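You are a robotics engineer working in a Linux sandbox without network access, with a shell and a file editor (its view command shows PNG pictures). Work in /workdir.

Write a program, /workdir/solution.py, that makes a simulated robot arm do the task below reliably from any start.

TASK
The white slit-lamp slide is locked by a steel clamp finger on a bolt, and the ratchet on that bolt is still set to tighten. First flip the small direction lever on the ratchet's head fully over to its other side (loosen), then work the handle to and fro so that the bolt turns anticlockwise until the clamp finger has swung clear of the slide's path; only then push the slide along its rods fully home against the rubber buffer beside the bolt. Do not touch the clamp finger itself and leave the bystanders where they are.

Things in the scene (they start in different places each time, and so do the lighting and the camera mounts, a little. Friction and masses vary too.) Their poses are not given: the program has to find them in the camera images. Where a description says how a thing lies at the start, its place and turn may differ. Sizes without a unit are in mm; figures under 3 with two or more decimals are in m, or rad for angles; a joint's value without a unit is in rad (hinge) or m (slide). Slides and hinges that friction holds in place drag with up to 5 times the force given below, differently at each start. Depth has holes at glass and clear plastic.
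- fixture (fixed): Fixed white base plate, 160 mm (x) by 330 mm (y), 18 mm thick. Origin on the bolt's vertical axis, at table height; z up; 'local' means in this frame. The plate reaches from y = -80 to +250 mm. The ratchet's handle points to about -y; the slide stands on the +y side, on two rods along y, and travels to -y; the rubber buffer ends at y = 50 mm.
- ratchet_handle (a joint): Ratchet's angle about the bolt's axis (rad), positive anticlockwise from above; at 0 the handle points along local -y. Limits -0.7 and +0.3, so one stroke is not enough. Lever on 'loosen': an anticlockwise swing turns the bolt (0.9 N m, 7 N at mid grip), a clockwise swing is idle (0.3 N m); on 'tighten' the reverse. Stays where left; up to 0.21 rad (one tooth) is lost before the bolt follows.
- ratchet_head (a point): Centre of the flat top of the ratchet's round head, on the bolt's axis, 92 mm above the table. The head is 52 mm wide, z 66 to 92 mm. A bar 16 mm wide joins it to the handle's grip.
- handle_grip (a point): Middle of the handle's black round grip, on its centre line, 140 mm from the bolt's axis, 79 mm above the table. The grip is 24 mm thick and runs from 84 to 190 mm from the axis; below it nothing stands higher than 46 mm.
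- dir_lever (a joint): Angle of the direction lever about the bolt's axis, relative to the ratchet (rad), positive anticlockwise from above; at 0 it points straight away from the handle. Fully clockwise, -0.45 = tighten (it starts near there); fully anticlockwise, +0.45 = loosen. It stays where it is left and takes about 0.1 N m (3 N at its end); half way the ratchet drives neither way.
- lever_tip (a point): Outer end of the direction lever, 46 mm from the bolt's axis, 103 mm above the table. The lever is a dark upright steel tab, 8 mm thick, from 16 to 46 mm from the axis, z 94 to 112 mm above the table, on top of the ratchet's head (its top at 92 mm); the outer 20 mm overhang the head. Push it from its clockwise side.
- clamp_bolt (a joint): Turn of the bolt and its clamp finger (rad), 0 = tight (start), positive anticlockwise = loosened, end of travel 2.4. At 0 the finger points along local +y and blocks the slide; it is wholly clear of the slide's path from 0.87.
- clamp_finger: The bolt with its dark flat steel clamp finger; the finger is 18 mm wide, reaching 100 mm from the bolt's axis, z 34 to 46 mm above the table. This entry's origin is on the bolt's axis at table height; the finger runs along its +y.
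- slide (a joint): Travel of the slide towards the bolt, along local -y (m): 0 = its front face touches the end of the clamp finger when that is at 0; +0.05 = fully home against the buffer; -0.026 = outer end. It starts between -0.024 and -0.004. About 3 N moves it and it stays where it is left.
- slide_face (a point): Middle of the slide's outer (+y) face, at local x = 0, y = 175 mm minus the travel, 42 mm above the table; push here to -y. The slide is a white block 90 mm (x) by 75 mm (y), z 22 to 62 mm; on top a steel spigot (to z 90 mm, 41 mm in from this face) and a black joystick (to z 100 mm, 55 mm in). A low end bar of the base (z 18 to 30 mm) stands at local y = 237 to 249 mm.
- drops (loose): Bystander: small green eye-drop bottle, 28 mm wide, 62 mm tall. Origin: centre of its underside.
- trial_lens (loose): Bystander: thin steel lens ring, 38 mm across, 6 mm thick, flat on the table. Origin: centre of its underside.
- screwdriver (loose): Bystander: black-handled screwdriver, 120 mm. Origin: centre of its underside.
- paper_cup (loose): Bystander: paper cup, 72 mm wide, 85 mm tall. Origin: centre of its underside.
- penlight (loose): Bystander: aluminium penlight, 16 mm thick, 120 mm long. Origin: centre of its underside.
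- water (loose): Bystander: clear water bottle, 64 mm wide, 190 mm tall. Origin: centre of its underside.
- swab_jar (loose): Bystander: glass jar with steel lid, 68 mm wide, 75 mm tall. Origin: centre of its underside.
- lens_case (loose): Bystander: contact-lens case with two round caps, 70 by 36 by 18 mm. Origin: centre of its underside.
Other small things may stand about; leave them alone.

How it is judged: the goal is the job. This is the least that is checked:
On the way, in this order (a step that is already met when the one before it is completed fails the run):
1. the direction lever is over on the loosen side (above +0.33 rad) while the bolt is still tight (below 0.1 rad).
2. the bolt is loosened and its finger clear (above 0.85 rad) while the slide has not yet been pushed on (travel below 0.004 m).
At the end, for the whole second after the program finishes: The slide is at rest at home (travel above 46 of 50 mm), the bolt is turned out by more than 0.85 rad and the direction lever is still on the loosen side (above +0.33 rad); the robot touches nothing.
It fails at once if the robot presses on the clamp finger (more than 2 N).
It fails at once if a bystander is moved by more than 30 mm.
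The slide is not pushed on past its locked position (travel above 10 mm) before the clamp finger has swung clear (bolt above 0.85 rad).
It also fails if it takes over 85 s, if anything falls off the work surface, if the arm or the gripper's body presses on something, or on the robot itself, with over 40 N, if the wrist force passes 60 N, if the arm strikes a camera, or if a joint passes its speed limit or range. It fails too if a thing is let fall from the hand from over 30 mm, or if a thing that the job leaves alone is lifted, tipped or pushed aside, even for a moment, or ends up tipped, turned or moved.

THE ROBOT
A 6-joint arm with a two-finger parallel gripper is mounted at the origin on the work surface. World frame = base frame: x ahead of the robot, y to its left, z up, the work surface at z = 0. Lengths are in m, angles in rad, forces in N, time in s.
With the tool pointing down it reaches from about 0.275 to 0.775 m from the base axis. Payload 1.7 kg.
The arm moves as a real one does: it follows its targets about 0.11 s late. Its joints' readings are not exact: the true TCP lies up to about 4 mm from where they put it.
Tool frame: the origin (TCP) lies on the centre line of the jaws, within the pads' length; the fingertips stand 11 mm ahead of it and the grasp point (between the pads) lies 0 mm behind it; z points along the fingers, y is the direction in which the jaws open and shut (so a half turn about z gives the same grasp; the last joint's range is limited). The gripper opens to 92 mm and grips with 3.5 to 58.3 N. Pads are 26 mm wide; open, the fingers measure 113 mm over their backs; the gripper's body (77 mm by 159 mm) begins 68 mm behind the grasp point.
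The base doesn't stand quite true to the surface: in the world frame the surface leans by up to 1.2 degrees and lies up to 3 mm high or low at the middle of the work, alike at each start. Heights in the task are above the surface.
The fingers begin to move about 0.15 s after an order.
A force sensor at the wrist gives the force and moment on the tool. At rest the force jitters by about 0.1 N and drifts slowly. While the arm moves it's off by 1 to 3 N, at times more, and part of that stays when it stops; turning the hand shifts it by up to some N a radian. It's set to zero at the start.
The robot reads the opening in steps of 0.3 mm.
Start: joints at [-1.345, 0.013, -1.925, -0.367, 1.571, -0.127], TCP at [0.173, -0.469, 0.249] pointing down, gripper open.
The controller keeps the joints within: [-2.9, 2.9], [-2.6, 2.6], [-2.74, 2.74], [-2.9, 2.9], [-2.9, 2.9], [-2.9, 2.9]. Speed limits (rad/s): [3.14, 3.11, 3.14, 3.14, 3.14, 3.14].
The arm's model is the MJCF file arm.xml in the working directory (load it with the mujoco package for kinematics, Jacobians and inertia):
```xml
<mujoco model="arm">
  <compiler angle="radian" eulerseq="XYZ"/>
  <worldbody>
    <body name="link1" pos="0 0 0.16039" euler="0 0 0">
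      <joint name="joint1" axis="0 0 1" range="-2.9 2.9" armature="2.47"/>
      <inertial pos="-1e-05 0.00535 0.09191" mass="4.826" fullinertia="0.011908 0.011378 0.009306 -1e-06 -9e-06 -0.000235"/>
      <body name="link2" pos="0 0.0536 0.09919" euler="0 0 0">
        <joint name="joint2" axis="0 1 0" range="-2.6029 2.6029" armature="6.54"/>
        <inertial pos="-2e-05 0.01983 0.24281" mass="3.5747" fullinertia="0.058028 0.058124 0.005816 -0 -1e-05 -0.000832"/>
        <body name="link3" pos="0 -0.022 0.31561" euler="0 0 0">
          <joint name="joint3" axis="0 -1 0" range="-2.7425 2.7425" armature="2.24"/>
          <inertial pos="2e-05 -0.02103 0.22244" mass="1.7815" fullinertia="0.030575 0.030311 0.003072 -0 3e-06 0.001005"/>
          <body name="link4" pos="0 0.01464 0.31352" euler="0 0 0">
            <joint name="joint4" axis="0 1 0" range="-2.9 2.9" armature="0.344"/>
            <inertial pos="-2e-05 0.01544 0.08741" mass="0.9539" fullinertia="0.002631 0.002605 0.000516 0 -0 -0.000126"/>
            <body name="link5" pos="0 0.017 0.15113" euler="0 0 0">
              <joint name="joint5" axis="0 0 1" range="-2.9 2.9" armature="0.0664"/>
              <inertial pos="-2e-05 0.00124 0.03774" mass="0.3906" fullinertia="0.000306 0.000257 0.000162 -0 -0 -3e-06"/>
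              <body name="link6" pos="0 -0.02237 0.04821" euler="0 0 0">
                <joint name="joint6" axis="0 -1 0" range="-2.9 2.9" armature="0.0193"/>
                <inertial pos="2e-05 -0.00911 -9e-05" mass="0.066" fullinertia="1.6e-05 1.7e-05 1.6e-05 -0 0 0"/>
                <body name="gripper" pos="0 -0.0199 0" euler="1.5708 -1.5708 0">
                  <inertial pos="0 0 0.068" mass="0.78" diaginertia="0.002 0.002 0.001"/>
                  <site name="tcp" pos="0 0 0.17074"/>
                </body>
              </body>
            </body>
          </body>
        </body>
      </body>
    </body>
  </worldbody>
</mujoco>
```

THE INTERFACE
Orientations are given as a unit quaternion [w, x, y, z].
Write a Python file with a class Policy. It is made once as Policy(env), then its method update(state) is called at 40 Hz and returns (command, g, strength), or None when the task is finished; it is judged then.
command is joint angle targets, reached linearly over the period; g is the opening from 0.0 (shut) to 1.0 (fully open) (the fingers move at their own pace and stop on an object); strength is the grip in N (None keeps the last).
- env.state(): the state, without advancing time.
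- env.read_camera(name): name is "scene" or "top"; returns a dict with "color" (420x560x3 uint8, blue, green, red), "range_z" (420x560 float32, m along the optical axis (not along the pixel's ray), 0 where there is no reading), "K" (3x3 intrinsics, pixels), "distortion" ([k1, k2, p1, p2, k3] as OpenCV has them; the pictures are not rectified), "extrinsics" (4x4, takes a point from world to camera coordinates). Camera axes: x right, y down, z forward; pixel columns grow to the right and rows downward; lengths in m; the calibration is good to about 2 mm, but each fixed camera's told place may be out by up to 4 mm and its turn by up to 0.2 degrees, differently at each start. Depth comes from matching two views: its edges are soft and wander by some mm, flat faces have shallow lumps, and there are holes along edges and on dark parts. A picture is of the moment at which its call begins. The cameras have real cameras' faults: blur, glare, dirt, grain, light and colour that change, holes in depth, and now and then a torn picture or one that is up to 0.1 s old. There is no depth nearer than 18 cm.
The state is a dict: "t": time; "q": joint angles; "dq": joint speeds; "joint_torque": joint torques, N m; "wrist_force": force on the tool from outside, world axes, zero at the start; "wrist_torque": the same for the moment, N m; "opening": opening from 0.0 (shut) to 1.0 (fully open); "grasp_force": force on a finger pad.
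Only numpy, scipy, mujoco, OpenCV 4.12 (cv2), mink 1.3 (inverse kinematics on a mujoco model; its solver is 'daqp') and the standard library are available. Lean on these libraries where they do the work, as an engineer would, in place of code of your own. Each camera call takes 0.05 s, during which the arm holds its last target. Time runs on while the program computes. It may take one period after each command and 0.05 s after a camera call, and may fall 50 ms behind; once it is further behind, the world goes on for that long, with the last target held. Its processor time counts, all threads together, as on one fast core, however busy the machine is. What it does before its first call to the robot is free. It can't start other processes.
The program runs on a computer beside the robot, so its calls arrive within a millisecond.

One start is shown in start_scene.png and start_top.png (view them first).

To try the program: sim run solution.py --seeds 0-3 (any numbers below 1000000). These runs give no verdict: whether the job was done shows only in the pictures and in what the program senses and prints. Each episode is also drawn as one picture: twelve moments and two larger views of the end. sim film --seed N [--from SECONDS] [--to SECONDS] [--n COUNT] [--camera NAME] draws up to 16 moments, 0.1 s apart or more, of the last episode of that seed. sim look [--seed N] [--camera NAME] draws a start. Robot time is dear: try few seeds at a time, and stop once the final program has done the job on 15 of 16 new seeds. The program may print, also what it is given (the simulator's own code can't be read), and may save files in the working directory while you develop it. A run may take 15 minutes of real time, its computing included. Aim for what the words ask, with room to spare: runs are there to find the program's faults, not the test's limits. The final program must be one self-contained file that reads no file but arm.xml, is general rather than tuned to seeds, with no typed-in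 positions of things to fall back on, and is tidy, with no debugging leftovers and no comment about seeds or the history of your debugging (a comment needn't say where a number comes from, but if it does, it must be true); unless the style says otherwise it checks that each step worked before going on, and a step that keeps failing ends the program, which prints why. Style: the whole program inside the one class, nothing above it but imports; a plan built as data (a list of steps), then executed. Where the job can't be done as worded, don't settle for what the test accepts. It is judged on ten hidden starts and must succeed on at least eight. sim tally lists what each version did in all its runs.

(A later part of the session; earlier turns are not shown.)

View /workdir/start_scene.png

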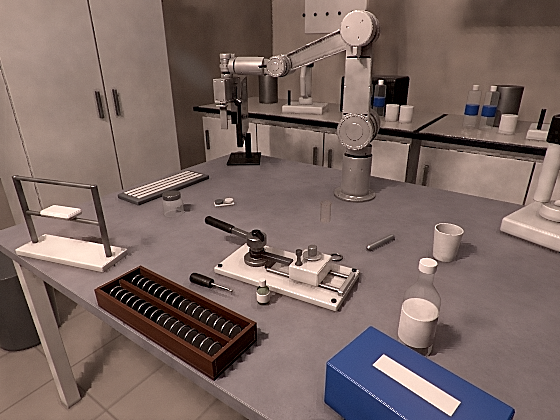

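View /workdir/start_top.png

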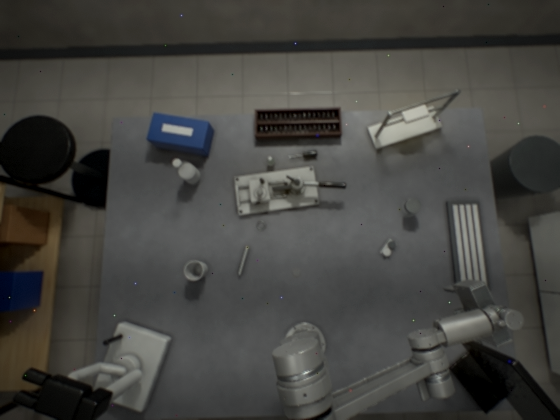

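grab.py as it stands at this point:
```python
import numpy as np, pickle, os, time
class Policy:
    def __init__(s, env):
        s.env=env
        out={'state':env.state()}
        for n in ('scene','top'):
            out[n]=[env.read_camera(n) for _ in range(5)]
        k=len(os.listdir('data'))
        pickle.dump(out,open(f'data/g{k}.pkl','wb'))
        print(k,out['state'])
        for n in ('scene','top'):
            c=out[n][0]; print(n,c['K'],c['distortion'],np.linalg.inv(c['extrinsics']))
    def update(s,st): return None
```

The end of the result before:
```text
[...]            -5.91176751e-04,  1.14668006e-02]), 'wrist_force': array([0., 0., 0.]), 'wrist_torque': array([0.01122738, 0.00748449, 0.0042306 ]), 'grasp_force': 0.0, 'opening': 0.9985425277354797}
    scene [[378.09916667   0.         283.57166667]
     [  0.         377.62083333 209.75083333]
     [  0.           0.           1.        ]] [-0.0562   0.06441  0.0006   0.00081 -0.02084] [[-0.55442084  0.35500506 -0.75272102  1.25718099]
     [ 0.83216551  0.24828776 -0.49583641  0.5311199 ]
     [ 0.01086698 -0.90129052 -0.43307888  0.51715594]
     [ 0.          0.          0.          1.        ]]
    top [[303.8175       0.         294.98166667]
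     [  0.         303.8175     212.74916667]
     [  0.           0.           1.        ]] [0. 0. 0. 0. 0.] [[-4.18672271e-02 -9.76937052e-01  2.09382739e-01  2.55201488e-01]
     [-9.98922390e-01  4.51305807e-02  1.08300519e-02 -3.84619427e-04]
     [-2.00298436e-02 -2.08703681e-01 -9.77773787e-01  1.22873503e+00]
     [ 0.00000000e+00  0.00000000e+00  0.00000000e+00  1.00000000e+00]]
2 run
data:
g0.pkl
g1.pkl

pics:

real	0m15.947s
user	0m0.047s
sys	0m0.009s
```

```bash
cd /workdir; sed -i '/print/d;/for n in (.scene.,.top.):$/{x;s/^/x/;/xx/{x;d};x}' grab.py; cat grab.py | head -20
cat > grab.py <<'E'
import numpy as np, pickle, os, time
class Policy:
    def __init__(s, env):
        s.env=env
        out={'state':env.state()}
        for n in ('scene','top'):
            out[n]=[env.read_camera(n) for _ in range(5)]
        k=len(os.listdir('data'))
        pickle.dump(out,open(f'data/g{k}.pkl','wb'))
        print(k)
    def update(s,st): return None
E
sim run grab.py --seeds 2-11 | grep -v peaks; ls data pics
```

```text
import numpy as np, pickle, os, time
class Policy:
    def __init__(s, env):
        s.env=env
        out={'state':env.state()}
        for n in ('scene','top'):
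            out[n]=[env.read_camera(n) for _ in range(5)]
        k=len(os.listdir('data'))
        pickle.dump(out,open(f'data/g{k}.pkl','wb'))
    def update(s,st): return None
seed 2: ran (1.8 s)
  printed:
    5
seed 3: ran (1.8 s)
  printed:
    2
seed 4: ran (1.8 s)
  printed:
    3
seed 5: ran (1.8 s)
  printed:
    4
seed 6: ran (1.8 s)
  printed:
    6
seed 7: ran (1.8 s)
  printed:
    7
seed 8: ran (1.8 s)
  printed:
    8
seed 9: ran (1.8 s)
  printed:
    9
seed 10: ran (1.8 s)
  printed:
    11
seed 11: ran (1.8 s)
  printed:
    10
10 run
data:
g0.pkl
g1.pkl
g10.pkl
g11.pkl
g2.pkl
g3.pkl
g4.pkl
g5.pkl
g6.pkl
g7.pkl
g8.pkl
g9.pkl

pics:
```

```bash
cd /workdir; cat > v.py <<'E'
import pickle,numpy as np,cv2
D=[pickle.load(open(f'data/g{k}.pkl','rb')) for k in range(12)]
for n in ('scene','top'):
    ims=[d[n][0]['color'] for d in D]
    cv2.imwrite(f'pics/all_{n}.png',np.vstack([np.hstack(ims[i*3:i*3+3]) for i in range(4)]))
def crop(d,n):
    c=d[n][0]; col=np.median([x['color'] for x in d[n]],0).astype(np.uint8)
    z=c['range_z']
    p,_=cv2.projectPoints(np.array([[.55,0,.04]]),cv2.Rodrigues(c['extrinsics'][:3,:3])[0],c['extrinsics'][:3,3],c['K'],np.array(c['distortion']))
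    u,v=p.ravel().astype(int); w=110 if n=='scene' else 80
    K=c['K'];vv,uu=np.mgrid[:420,:560]
    r=cv2.undistortPoints(np.stack([uu,vv],-1).reshape(-1,1,2).astype(float),K,np.array(c['distortion'])).reshape(420,560,2)
    P=np.dstack([r*z[...,None],z]); T=np.linalg.inv(c['extrinsics']); W=P@T[:3,:3].T+T[:3,3]
    h=cv2.applyColorMap(np.clip((W[...,2]+.01)/.13*255,0,255).astype(np.uint8),cv2.COLORMAP_TURBO);h[z==0]=0
    s=np.s_[v-int(w*.7):v+int(w*.7),u-w:u+w]
    return np.hstack([cv2.resize(a[s],(880,616),interpolation=i) for a,i in((col,cv2.INTER_CUBIC),(h,cv2.INTER_NEAREST))])
for k in (0,1): cv2.imwrite(f'pics/c{k}.png',np.vstack([crop(D[k],'scene'),crop(D[k],'top')]))
E
python v.py
```

View /workdir/pics/all_scene.png

View /workdir/pics/all_top.png

View /workdir/pics/c0.png

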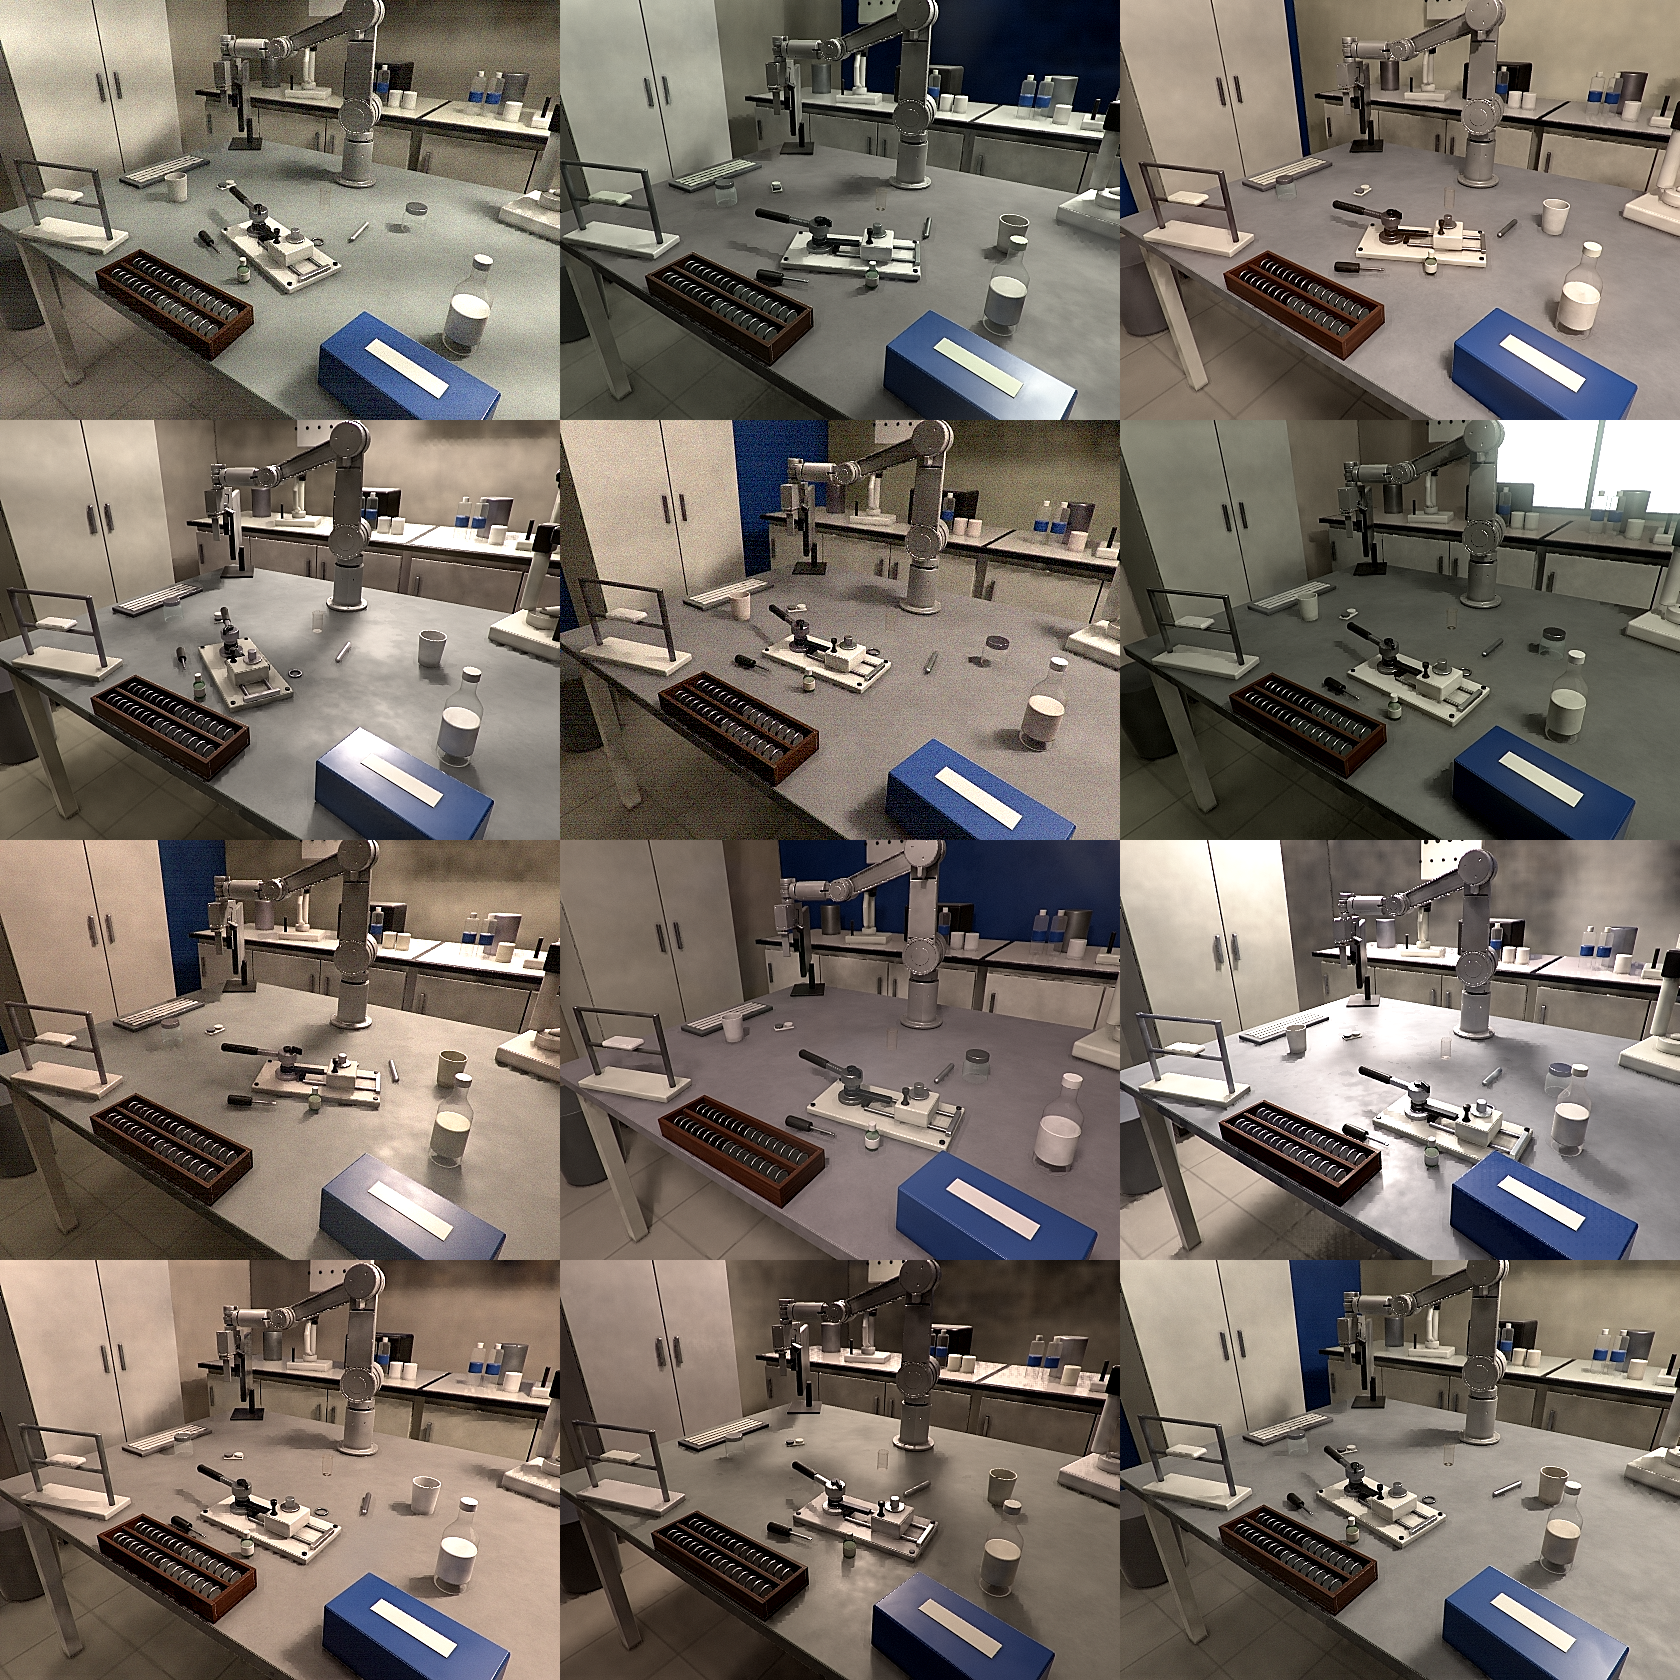

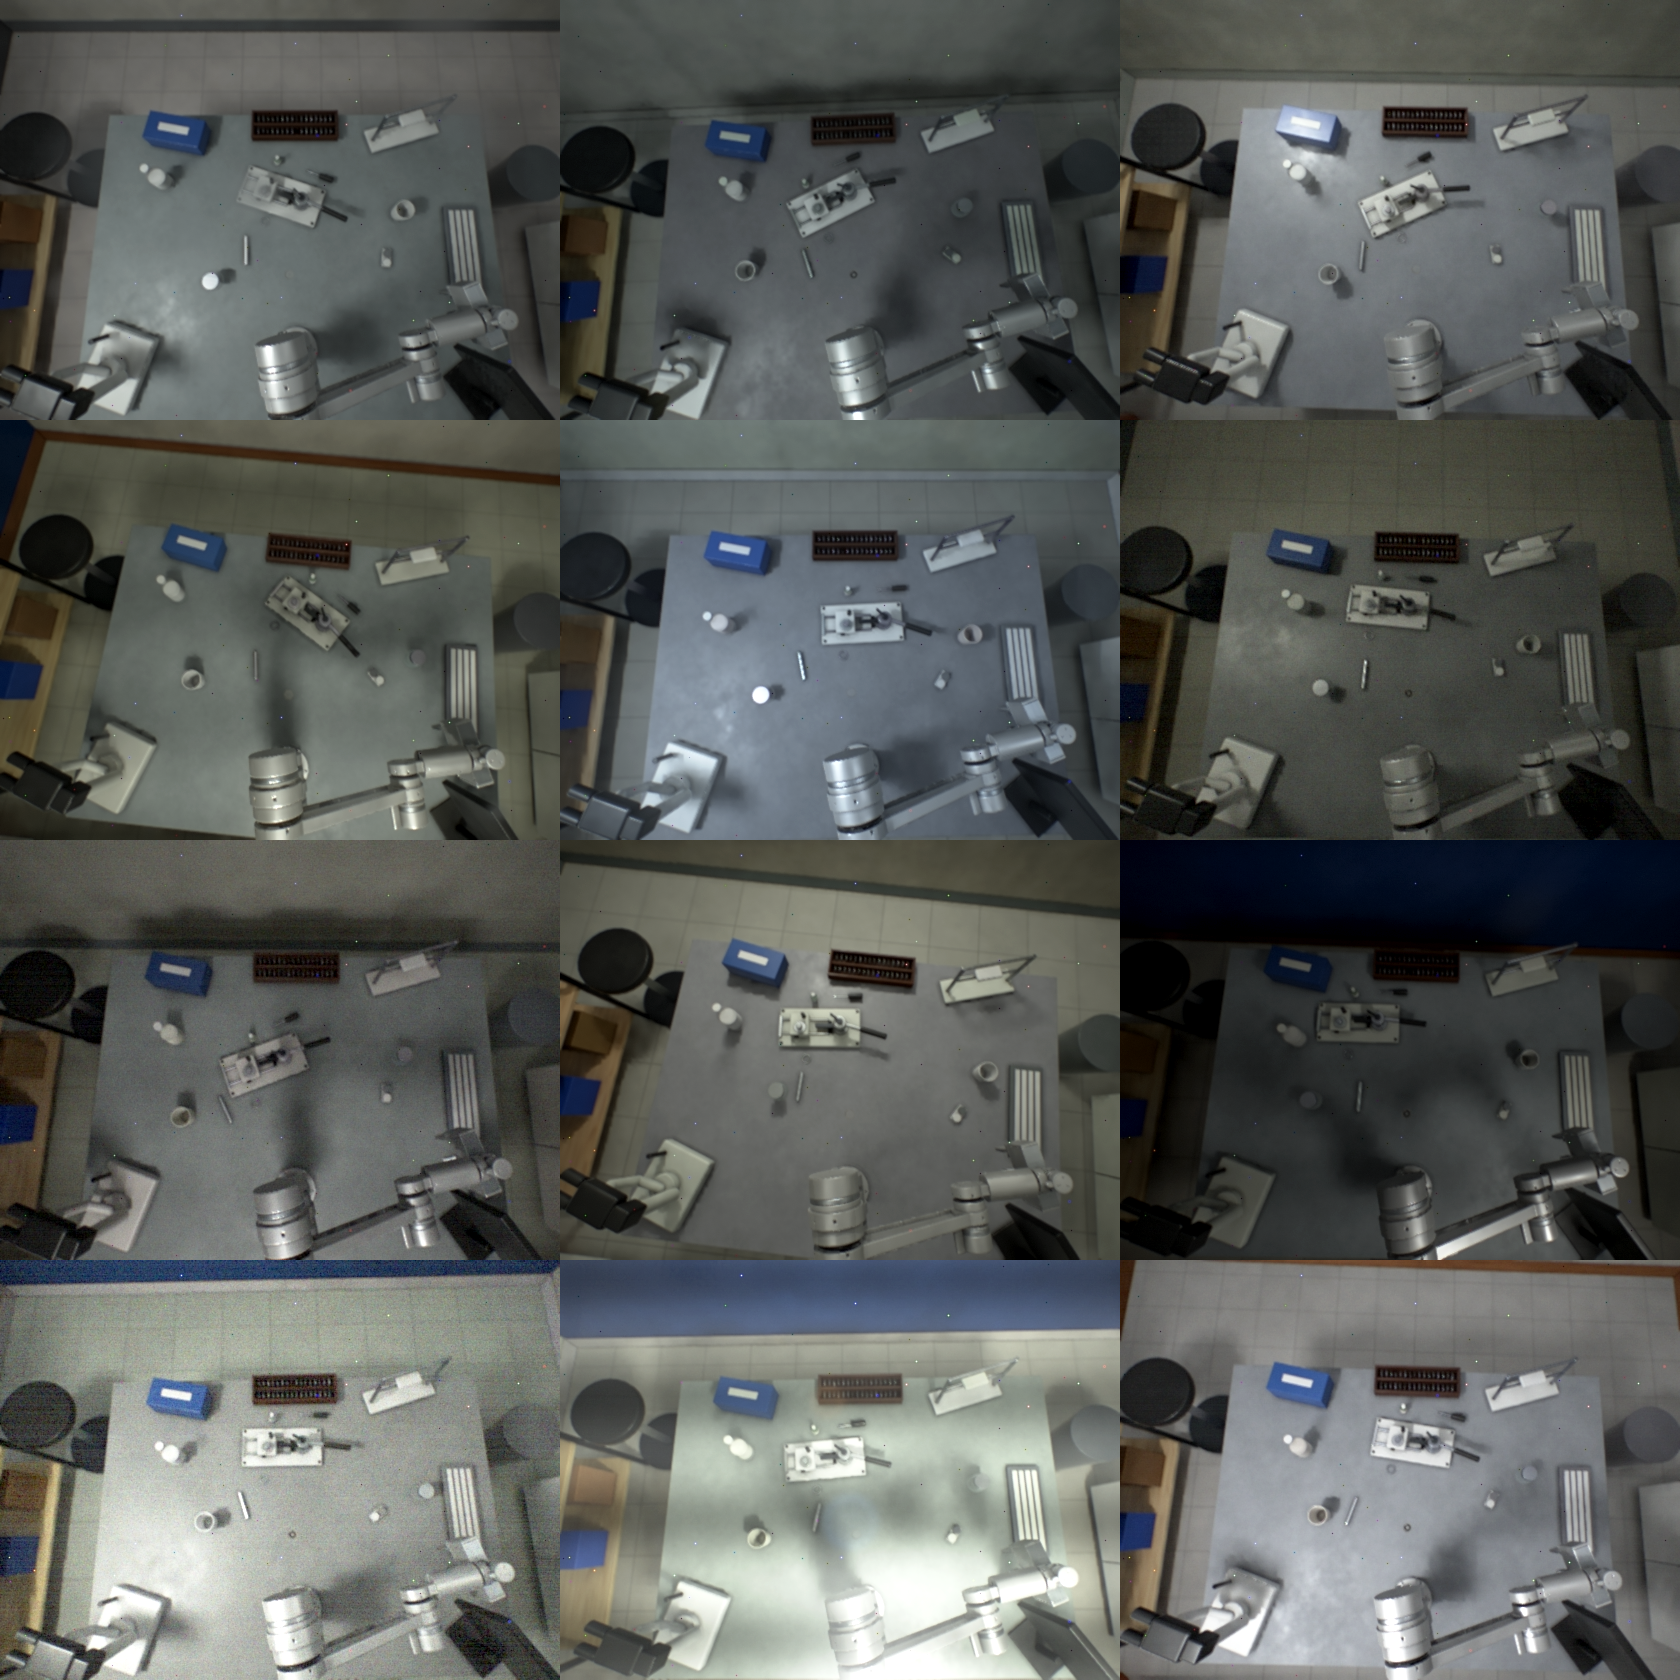

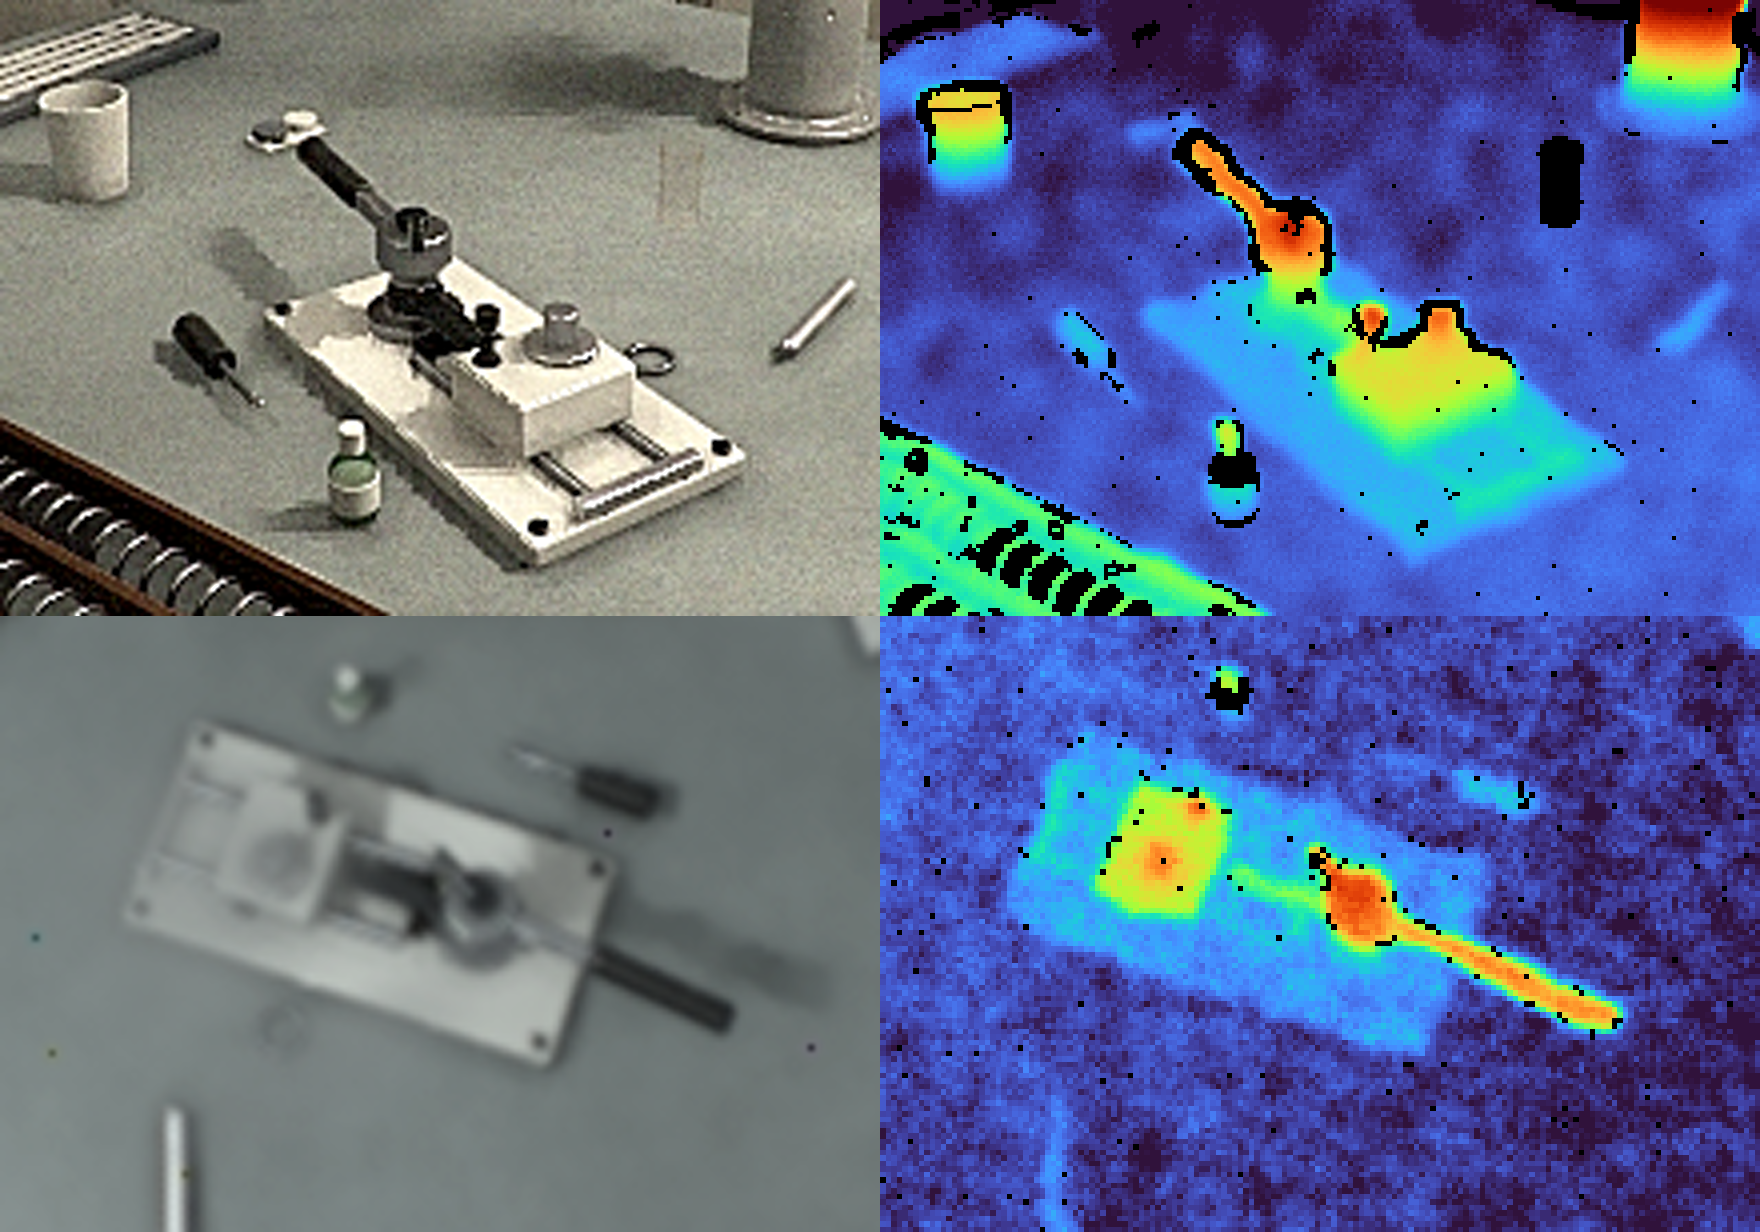

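```bash
cd /workdir; cat > v2.py <<'E'
import pickle,numpy as np,cv2
D=[pickle.load(open(f'data/g{k}.pkl','rb')) for k in range(12)]
g=lambda k,u,v,w,h,f:cv2.resize(np.mean([x['color'] for x in D[k]['scene']],0)[v:v+h,u:u+w].astype(np.uint8),None,fx=f,fy=f,interpolation=cv2.INTER_CUBIC)
im=np.vstack([np.hstack([g(2,205,190,170,85,5),g(8,230,215,170,85,5)]),np.hstack([g(3,170,180,170,120,5),g(10,160,40,170,120,5)])])
cv2.imwrite('pics/z.png',(255*(im/255.)**.7).astype(np.uint8))
for d in D[:6]:
  for n in('scene','top'):
    Z=np.array([c['range_z'] for c in d[n]]); s=Z[:,240:290,300:380] if n=='top' else Z[:,230:280,370:420]
    ok=(s>0).all(0); print(n,'temporal sd',s.std(0)[ok].mean().round(4), 'holes',(s==0).mean().round(3),end=' | ')
    c=d[n][0];z=np.median(Z,0);vv,uu=np.mgrid[:420,:560]
    r=cv2.undistortPoints(np.stack([uu,vv],-1).reshape(-1,1,2).astype(float),c['K'],np.array(c['distortion'])).reshape(420,560,2)
    T=np.linalg.inv(c['extrinsics']); W=(np.dstack([r*z[...,None],z])@T[:3,:3].T+T[:3,3]).reshape(-1,3)
    W=W[(abs(W[:,0]-.55)<.25)&(abs(W[:,1])<.35)&(abs(W[:,2])<.03)]
    A=np.c_[W[:,0]-.55,W[:,1],np.ones(len(W))];m=np.ones(len(W),bool)
    for t in(.012,.008,.005,.005,.005):
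        p=np.linalg.lstsq(A[m],W[m,2],rcond=None)[0];e=W[:,2]-A@p;m=abs(e)<t
    print(p.round(4),e[m].std().round(4))
E
python v2.py
```

View /workdir/pics/z.png

```text
scene temporal sd 0.0021 holes 0.026 | [0.0066 0.0134 0.0018] 0.0017
top temporal sd 0.0028 holes 0.006 | [ 0.0116  0.0122 -0.0017] 0.0022
scene temporal sd 0.0022 holes 0.005 | [ 0.0123  0.0138 -0.002 ] 0.0017
top temporal sd 0.0028 holes 0.005 | [0.0107 0.016  0.0002] 0.0022
scene temporal sd 0.0023 holes 0.005 | [0.0118 0.0095 0.0011] 0.0017
top temporal sd 0.0029 holes 0.016 | [ 0.011   0.0109 -0.0047] 0.0022
scene temporal sd 0.0026 holes 0.006 | [0.0085 0.0133 0.0057] 0.0018
top temporal sd 0.0029 holes 0.005 | [ 0.01    0.011  -0.0003] 0.0022
scene temporal sd 0.0024 holes 0.006 | [0.0103 0.0109 0.0024] 0.0016
top temporal sd 0.0028 holes 0.005 | [0.0114 0.0114 0.0012] 0.0022
scene temporal sd 0.0023 holes 0.007 | [ 0.013   0.0152 -0.002 ] 0.0017
top temporal sd 0.0029 holes 0.005 | [0.0139 0.0118 0.0045] 0.0022
```

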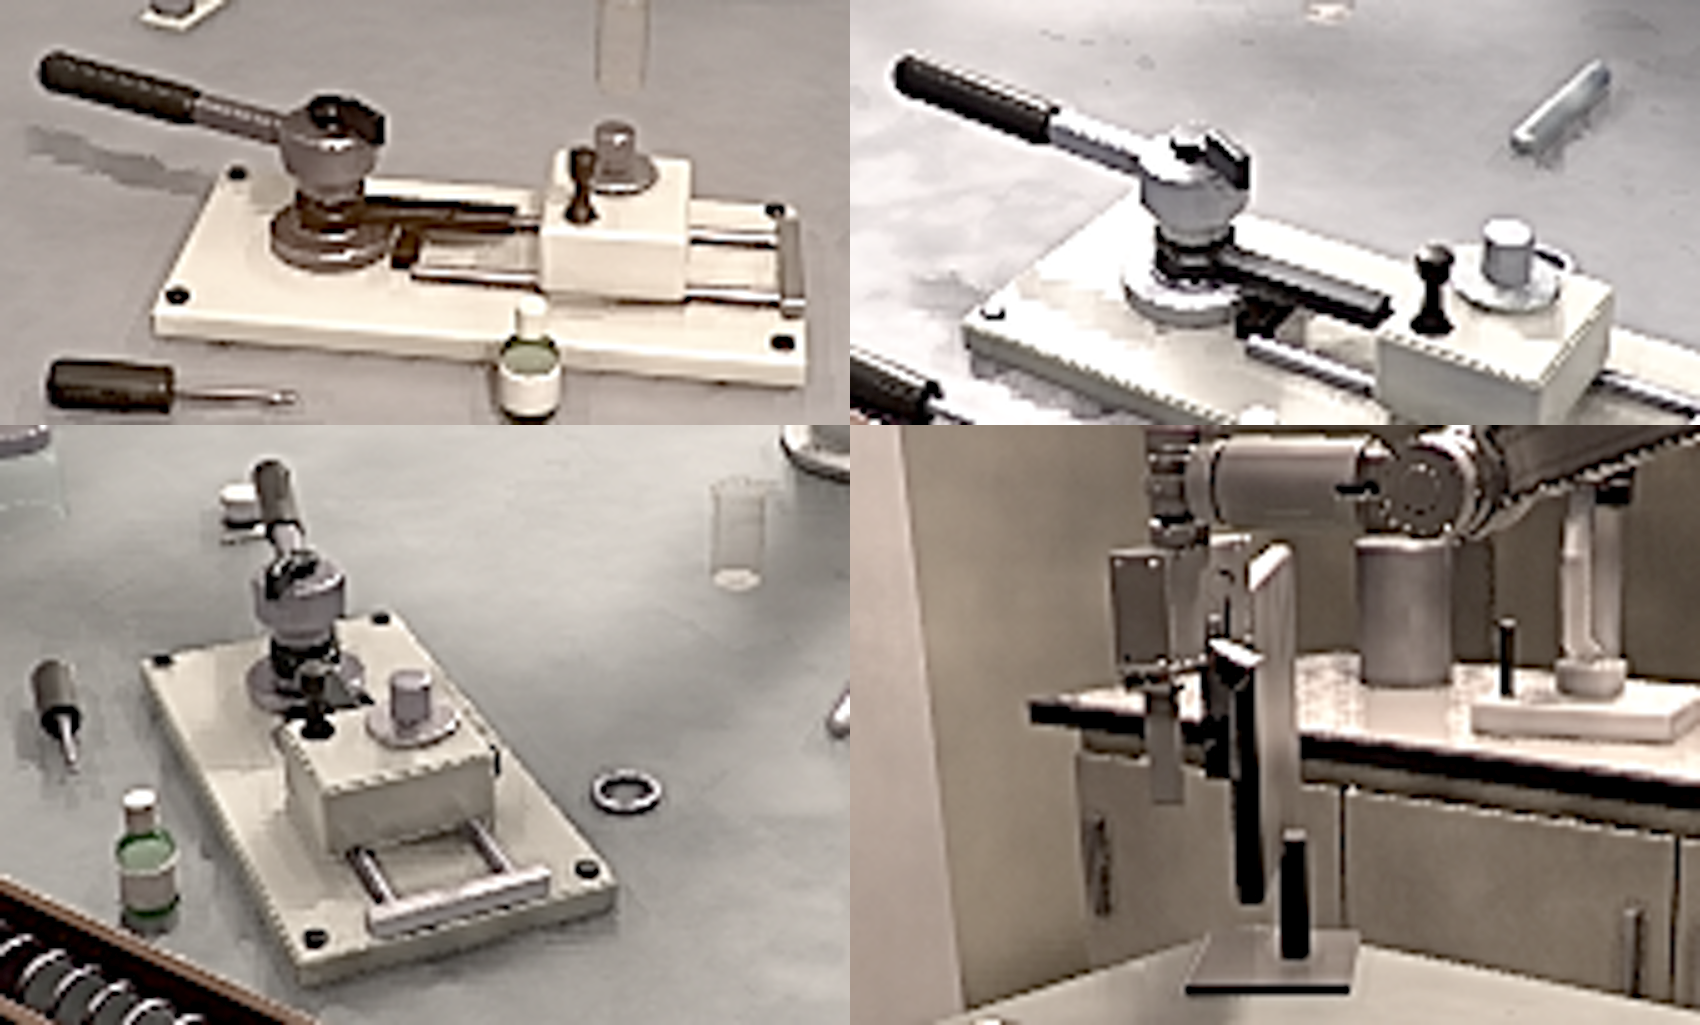

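```bash
cd /workdir; cat > per.py <<'E'
import numpy as np, cv2, mujoco, pickle, time, warnings
class P:
    MECHANISM = """
    <mujoco><compiler angle="radian"/><worldbody>
      <geom type="plane" size="0 0 1"/>
      <body>
        <joint type="slide" axis="1 0 0"/><joint type="slide" axis="0 1 0"/><joint axis="0 0 1"/>
        <geom type="box" size=".08 .165 .009" pos="0 .085 .009"/>
        <geom type="box" size=".045 .006 .006" pos="0 .243 .024"/>
        <geom type="cylinder" size=".004" fromto=".03 .05 .025 .03 .24 .025"/>
        <geom type="cylinder" size=".004" fromto="-.03 .05 .025 -.03 .24 .025"/>
        <geom type="box" size=".03 .006 .006" pos="0 .044 .024"/>
        <geom type="cylinder" size=".033 .006" pos="0 0 .024"/>
        <geom type="cylinder" size=".018 .018" pos="0 0 .048"/>
        <body>
          <joint axis="0 0 1"/>
          <geom type="cylinder" size=".026 .013" pos="0 0 .079"/>
          <geom type="box" size=".008 .03 .006" pos="0 -.054 .079"/>
          <geom type="cylinder" size=".012" fromto="0 -.084 .079 0 -.19 .079"/>
          <body>
            <joint axis="0 0 1"/>
            <geom type="cylinder" size=".01 .005" pos="0 0 .097"/>
            <geom type="box" size=".004 .015 .009" pos="0 .031 .103"/>
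          </body>
        </body>
        <body>
          <joint axis="0 0 1"/>
          <geom type="box" size=".009 .05 .006" pos="0 .05 .04"/>
        </body>
        <body>
          <joint type="slide" axis="0 -1 0"/>
          <geom type="box" size=".045 .0375 .02" pos="0 .1375 .042"/>
          <geom type="cylinder" size=".011 .014" pos="-.012 .134 .076"/>
          <geom type="cylinder" size=".006 .019" pos=".03 .12 .081"/>
        </body>
      </body>
    </worldbody></mujoco>"""
    def __init__(s):
        s.m=mujoco.MjModel.from_xml_string(s.MECHANISM); s.d=mujoco.MjData(s.m)
    def view(s,frames):
        c=frames[0]
        Z=np.sort(np.array([f['range_z'] for f in frames]),0); n=(Z>0).sum(0)
        z=np.take_along_axis(Z,np.minimum(len(Z)-1,len(Z)-n+n//2)[None],0)[0]
        good=(Z>0)&(abs(Z-z)<.012); z=(Z*good).sum(0)/np.maximum(good.sum(0),1); ok=n>=len(Z)/2
        vv,uu=np.mgrid[:420,:560]
        r=cv2.undistortPoints(np.dstack([uu,vv]).reshape(-1,1,2).astype(float),c['K'],np.array(c['distortion'])).reshape(420,560,2)
        T=np.linalg.inv(c['extrinsics']); rays=np.dstack([r,np.ones_like(z)])@T[:3,:3].T; eye=T[:3,3]
        W=eye+rays*z[...,None]
        rad=np.hypot(W[...,0],W[...,1])
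        Q=W[ok&(rad>.25)&(rad<.8)&(abs(W[...,1])<W[...,0])&(abs(W[...,2])<.03)]
        A=np.c_[Q[:,:2],np.ones(len(Q))];m=np.ones(len(Q),bool)
        for t in(.012,.008,.005,.005,.005):
            p=np.linalg.lstsq(A[m],Q[m,2],rcond=None)[0];m=abs(Q[:,2]-A@p)<t
        R=cv2.Rodrigues(np.array([p[1],-p[0],0]))[0]; o=np.array([0,0,p[2]])
        eye=(eye-o)@R; rays=rays@R
        return dict(eye=eye,rays=rays,pts=eye+rays*z[...,None],ok=ok,plane=p,color=c['color'])
    def render(s,x,eye,rays):
        s.d.qpos[:]=x; mujoco.mj_kinematics(s.m,s.d)
        v=np.ascontiguousarray(rays.reshape(-1,3)); n=len(v); dist=np.zeros(n); gid=np.zeros(n,np.int32)
        mujoco.mj_multiRay(s.m,s.d,eye,v.ravel(),None,1,-1,gid,dist,None,n,10.)
        return (eye[2]+dist*v[:,2]).reshape(rays.shape[:-1])
    def coarse(s,v):
        cell=.005; lo=np.array([0,-.8]); N=(200,320)
        p=v['pts'][v['ok']]; ij=np.round((p[:,:2]-lo)/cell).astype(int); k=((ij>=0)&(ij<N)).all(1)&(p[:,2]>-.02)
        H=np.zeros(N,np.float32); C=np.zeros(N,np.float32)
        np.add.at(H,tuple(ij[k].T),np.minimum(p[k,2],.13)); np.add.at(C,tuple(ij[k].T),1)
        H=cv2.GaussianBlur(H,(0,0),1)/(cv2.GaussianBlur(C,(0,0),1)+1e-3)
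        g=np.arange(-56,57)*cell; X,Y=np.meshgrid(g,g,indexing='ij'); best=(9e9,)
        eye=np.array([0,0,5.]); 
        t=s.render([0,0,0,-.15,-.45,0,-.014],eye,np.dstack([X,Y,0*X-5])).astype(np.float32); t=cv2.GaussianBlur(t,(0,0),1)
        mask=((abs(X)<.095)&(Y>-.095)&(Y<.265)).astype(np.float32)
        for a in np.arange(-180,180,6.):
            M=cv2.getRotationMatrix2D((56,56),a,1)
            e=cv2.matchTemplate(H,cv2.warpAffine(t,M,t.shape),cv2.TM_SQDIFF,mask=cv2.warpAffine(mask,M,t.shape))
            mn,_,loc,_=cv2.minMaxLoc(e)
            if mn<best[0]: best=(mn,*(lo+cell*(np.array(loc[::-1])+56)),np.radians(a))
        return best
    def crop(s,v,x):
        c,sn=np.cos(x[2]),np.sin(x[2]); m=np.zeros(v['ok'].shape,bool)
        for z in (0,.04,.08,.11):
            t=(z-v['eye'][2])/v['rays'][...,2]; d=v['eye'][:2]+t[...,None]*v['rays'][...,:2]-x[:2]
            lx,ly=d[...,0]*c+d[...,1]*sn,-d[...,0]*sn+d[...,1]*c
            if z<.05: m|=(abs(lx)<.095)&(ly>-.095)&(ly<.265)|(np.hypot(lx,ly)<.11)
            elif z<.1: m|=(np.hypot(lx,ly)<.205)&(abs(np.arctan2(lx,-ly)+.2)<.62)
            else: m|=(abs(lx)<.05)&(ly>-.05)&(ly<.2)
        u0,v0,w,h=cv2.boundingRect(m.astype(np.uint8)); sl=np.s_[v0:v0+h,u0:u0+w]
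        return dict(eye=v['eye'],rays=v['rays'][sl],h=v['pts'][sl][...,2],m=m[sl],use=(m&v['ok'])[sl],color=v['color'][sl])
    sig=1.0
    def res(s,c,x,full=False):
        h=np.zeros(c['m'].shape); h[c['m']]=s.render(x,c['eye'],c['rays'][c['m']])
        e=np.where(c['use'],cv2.GaussianBlur(h,(0,0),s.sig)-c['h'],0)
        return e if full else e[c['use']]
    def cost(s,e): return np.log1p((e/.008)**2).sum()
    def scan(s,cs,xs,j,vals):
        costs=[]
        for a in vals:
            for x in xs: x[j]=a
            costs.append(sum(s.cost(s.res(c,x)) for c,x in zip(cs,xs)))
        for x in xs: x[j]=vals[np.argmin(costs)]
        return np.array(costs)
    def refine(s,c,x,it=5):
        step=np.array([.002,.002,.012,.02,.08,.04,.002]); x=x.copy()
        for _ in range(it):
            e=s.res(c,x); J=np.array([(s.res(c,x+d)-s.res(c,x-d))/2 for d in np.diag(step)]).T
            w=1/(1+(e/.008)**2)
            x-=step*np.clip(np.linalg.solve(J.T@(J*w[:,None])+1e-6*np.eye(7),J.T@(w*e)),-3,3)
        return x
if __name__=='__main__':
    np.set_printoptions(precision=4,suppress=True,linewidth=150)
    p=P(); rows=[]
    for k in range(12):
        D=pickle.load(open(f'data/g{k}.pkl','rb')); t0=time.process_time()
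        vs=[p.view(D[n]) for n in('top','scene')]; t1=time.process_time()
        b=p.coarse(vs[0]); t2=time.process_time()
        x=np.array([*b[1:],-.15,-.45,0,-.014]); cs=[p.crop(v,x) for v in vs]; xs=[x.copy(),x.copy()]
        p.scan(cs,xs,3,np.arange(-.7,.31,.06))
        xs=[p.refine(c,x) for c,x in zip(cs,xs)]; t3=time.process_time()
        print(k,np.array(b),np.array([t1-t0,t2-t1,t3-t2]));print('  ',xs[0],'\n  ',xs[1])
        if k<4:
            row=[]
            for c,x in zip(cs,xs):
                e=p.res(c,x,True); im=cv2.applyColorMap(np.clip(128+e/.025*128,0,255).astype(np.uint8),cv2.COLORMAP_JET); im[~c['use']]=0
                row.append(cv2.resize(im,(800,450),interpolation=0))
            rows.append(np.hstack(row))
    cv2.imwrite('pics/r.png',np.vstack(rows))
E
OMP_NUM_THREADS=1 python per.py
```

```text
0 [ 0.0757  0.565  -0.025  -0.3142] [0.2653 0.8524 0.4202]
   [ 0.5605 -0.0228 -0.321  -0.1373 -0.3834 -0.0092 -0.0096] 
   [ 0.5497 -0.0278 -0.3297 -0.1429 -0.4636  0.0771 -0.0123]
1 [0.118  0.605  0.03   0.4189] [0.245  1.2616 0.7735]
   [ 0.6021  0.0349  0.4279 -0.2748 -0.4104  0.0131 -0.0076] 
   [ 0.6059  0.0306  0.4232 -0.2744 -0.4779 -0.0179 -0.0069]
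2 [0.1266 0.575  0.005  0.4189] [0.2515 1.2237 0.7284]
   [ 0.5734  0.0056  0.4414 -0.3442 -0.5268 -0.0289 -0.0159] 
   [ 0.5722  0.0088  0.4497 -0.3491 -0.446  -0.0312 -0.014 ]
3 [ 0.0883  0.57   -0.1    -0.5236] [0.2062 1.2789 0.6828]
   [ 0.5676 -0.0934 -0.5511 -0.1948 -0.4409 -0.0114 -0.0099] 
   [ 0.5732 -0.088  -0.5558 -0.2055 -0.4766  0.0414 -0.0098]
4 [ 0.1544  0.55   -0.11    0.    ] [0.2773 1.2729 0.7646]
   [ 0.5523 -0.1094  0.0449 -0.3969 -0.4464 -0.0074 -0.014 ] 
   [ 0.5549 -0.1114  0.0445 -0.3985 -0.4347 -0.0254 -0.0166]
5 [ 0.1295  0.625   0.03   -0.1047] [0.2444 1.3412 0.8117]
   [ 0.6197  0.029  -0.0837 -0.1865 -0.4524  0.0036 -0.0205] 
   [ 0.6162  0.0324 -0.0852 -0.1953 -0.4833 -0.0217 -0.0179]
6 [0.088  0.515  0.045  0.4189] [0.2369 1.29   0.5196]
   [ 0.5066  0.0461  0.3821 -0.0686 -0.5563  0.0166 -0.011 ] 
   [ 0.5118  0.0473  0.3822 -0.0712 -0.4237 -0.0135 -0.0114]
7 [0.1375 0.615  0.105  0.1047] [0.1581 1.0827 0.8496]
   [ 0.6116  0.0976  0.1138 -0.3055 -0.3605  0.0043 -0.0246] 
   [ 0.6083  0.0991  0.103  -0.3011 -0.4225  0.0087 -0.0246]
8 [0.1347 0.64   0.145  0.    ] [0.2182 1.2681 0.6233]
   [ 0.6357  0.1443  0.0066 -0.1    -0.4989 -0.0252 -0.0163] 
   [ 0.6359  0.1446  0.0068 -0.0944 -0.3882  0.0024 -0.0173]
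9 [ 0.1214  0.64   -0.03    0.    ] [0.2306 1.2801 0.7695]
   [ 0.6362 -0.0257 -0.0066 -0.1646 -0.3837  0.0068 -0.0062] 
   [ 0.6284 -0.0266 -0.0089 -0.1582 -0.7419  0.024  -0.0066]
10 [0.1675 0.585  0.07   0.1047] [0.1705 1.2514 0.8291]
   [ 0.581   0.0655  0.0936 -0.3647 -0.4332 -0.0281 -0.0226] 
   [ 0.5822  0.0643  0.076  -0.3305 -0.4394 -0.0165 -0.0218]
11 [ 0.0983  0.615  -0.08   -0.1047] [0.2188 1.3148 0.6011]
   [ 0.6082 -0.0755 -0.141  -0.2004 -0.4479 -0.0215 -0.0103] 
   [ 0.6131 -0.0684 -0.1399 -0.2192 -0.4376  0.0113 -0.0089]
```

View /workdir/pics/r.png

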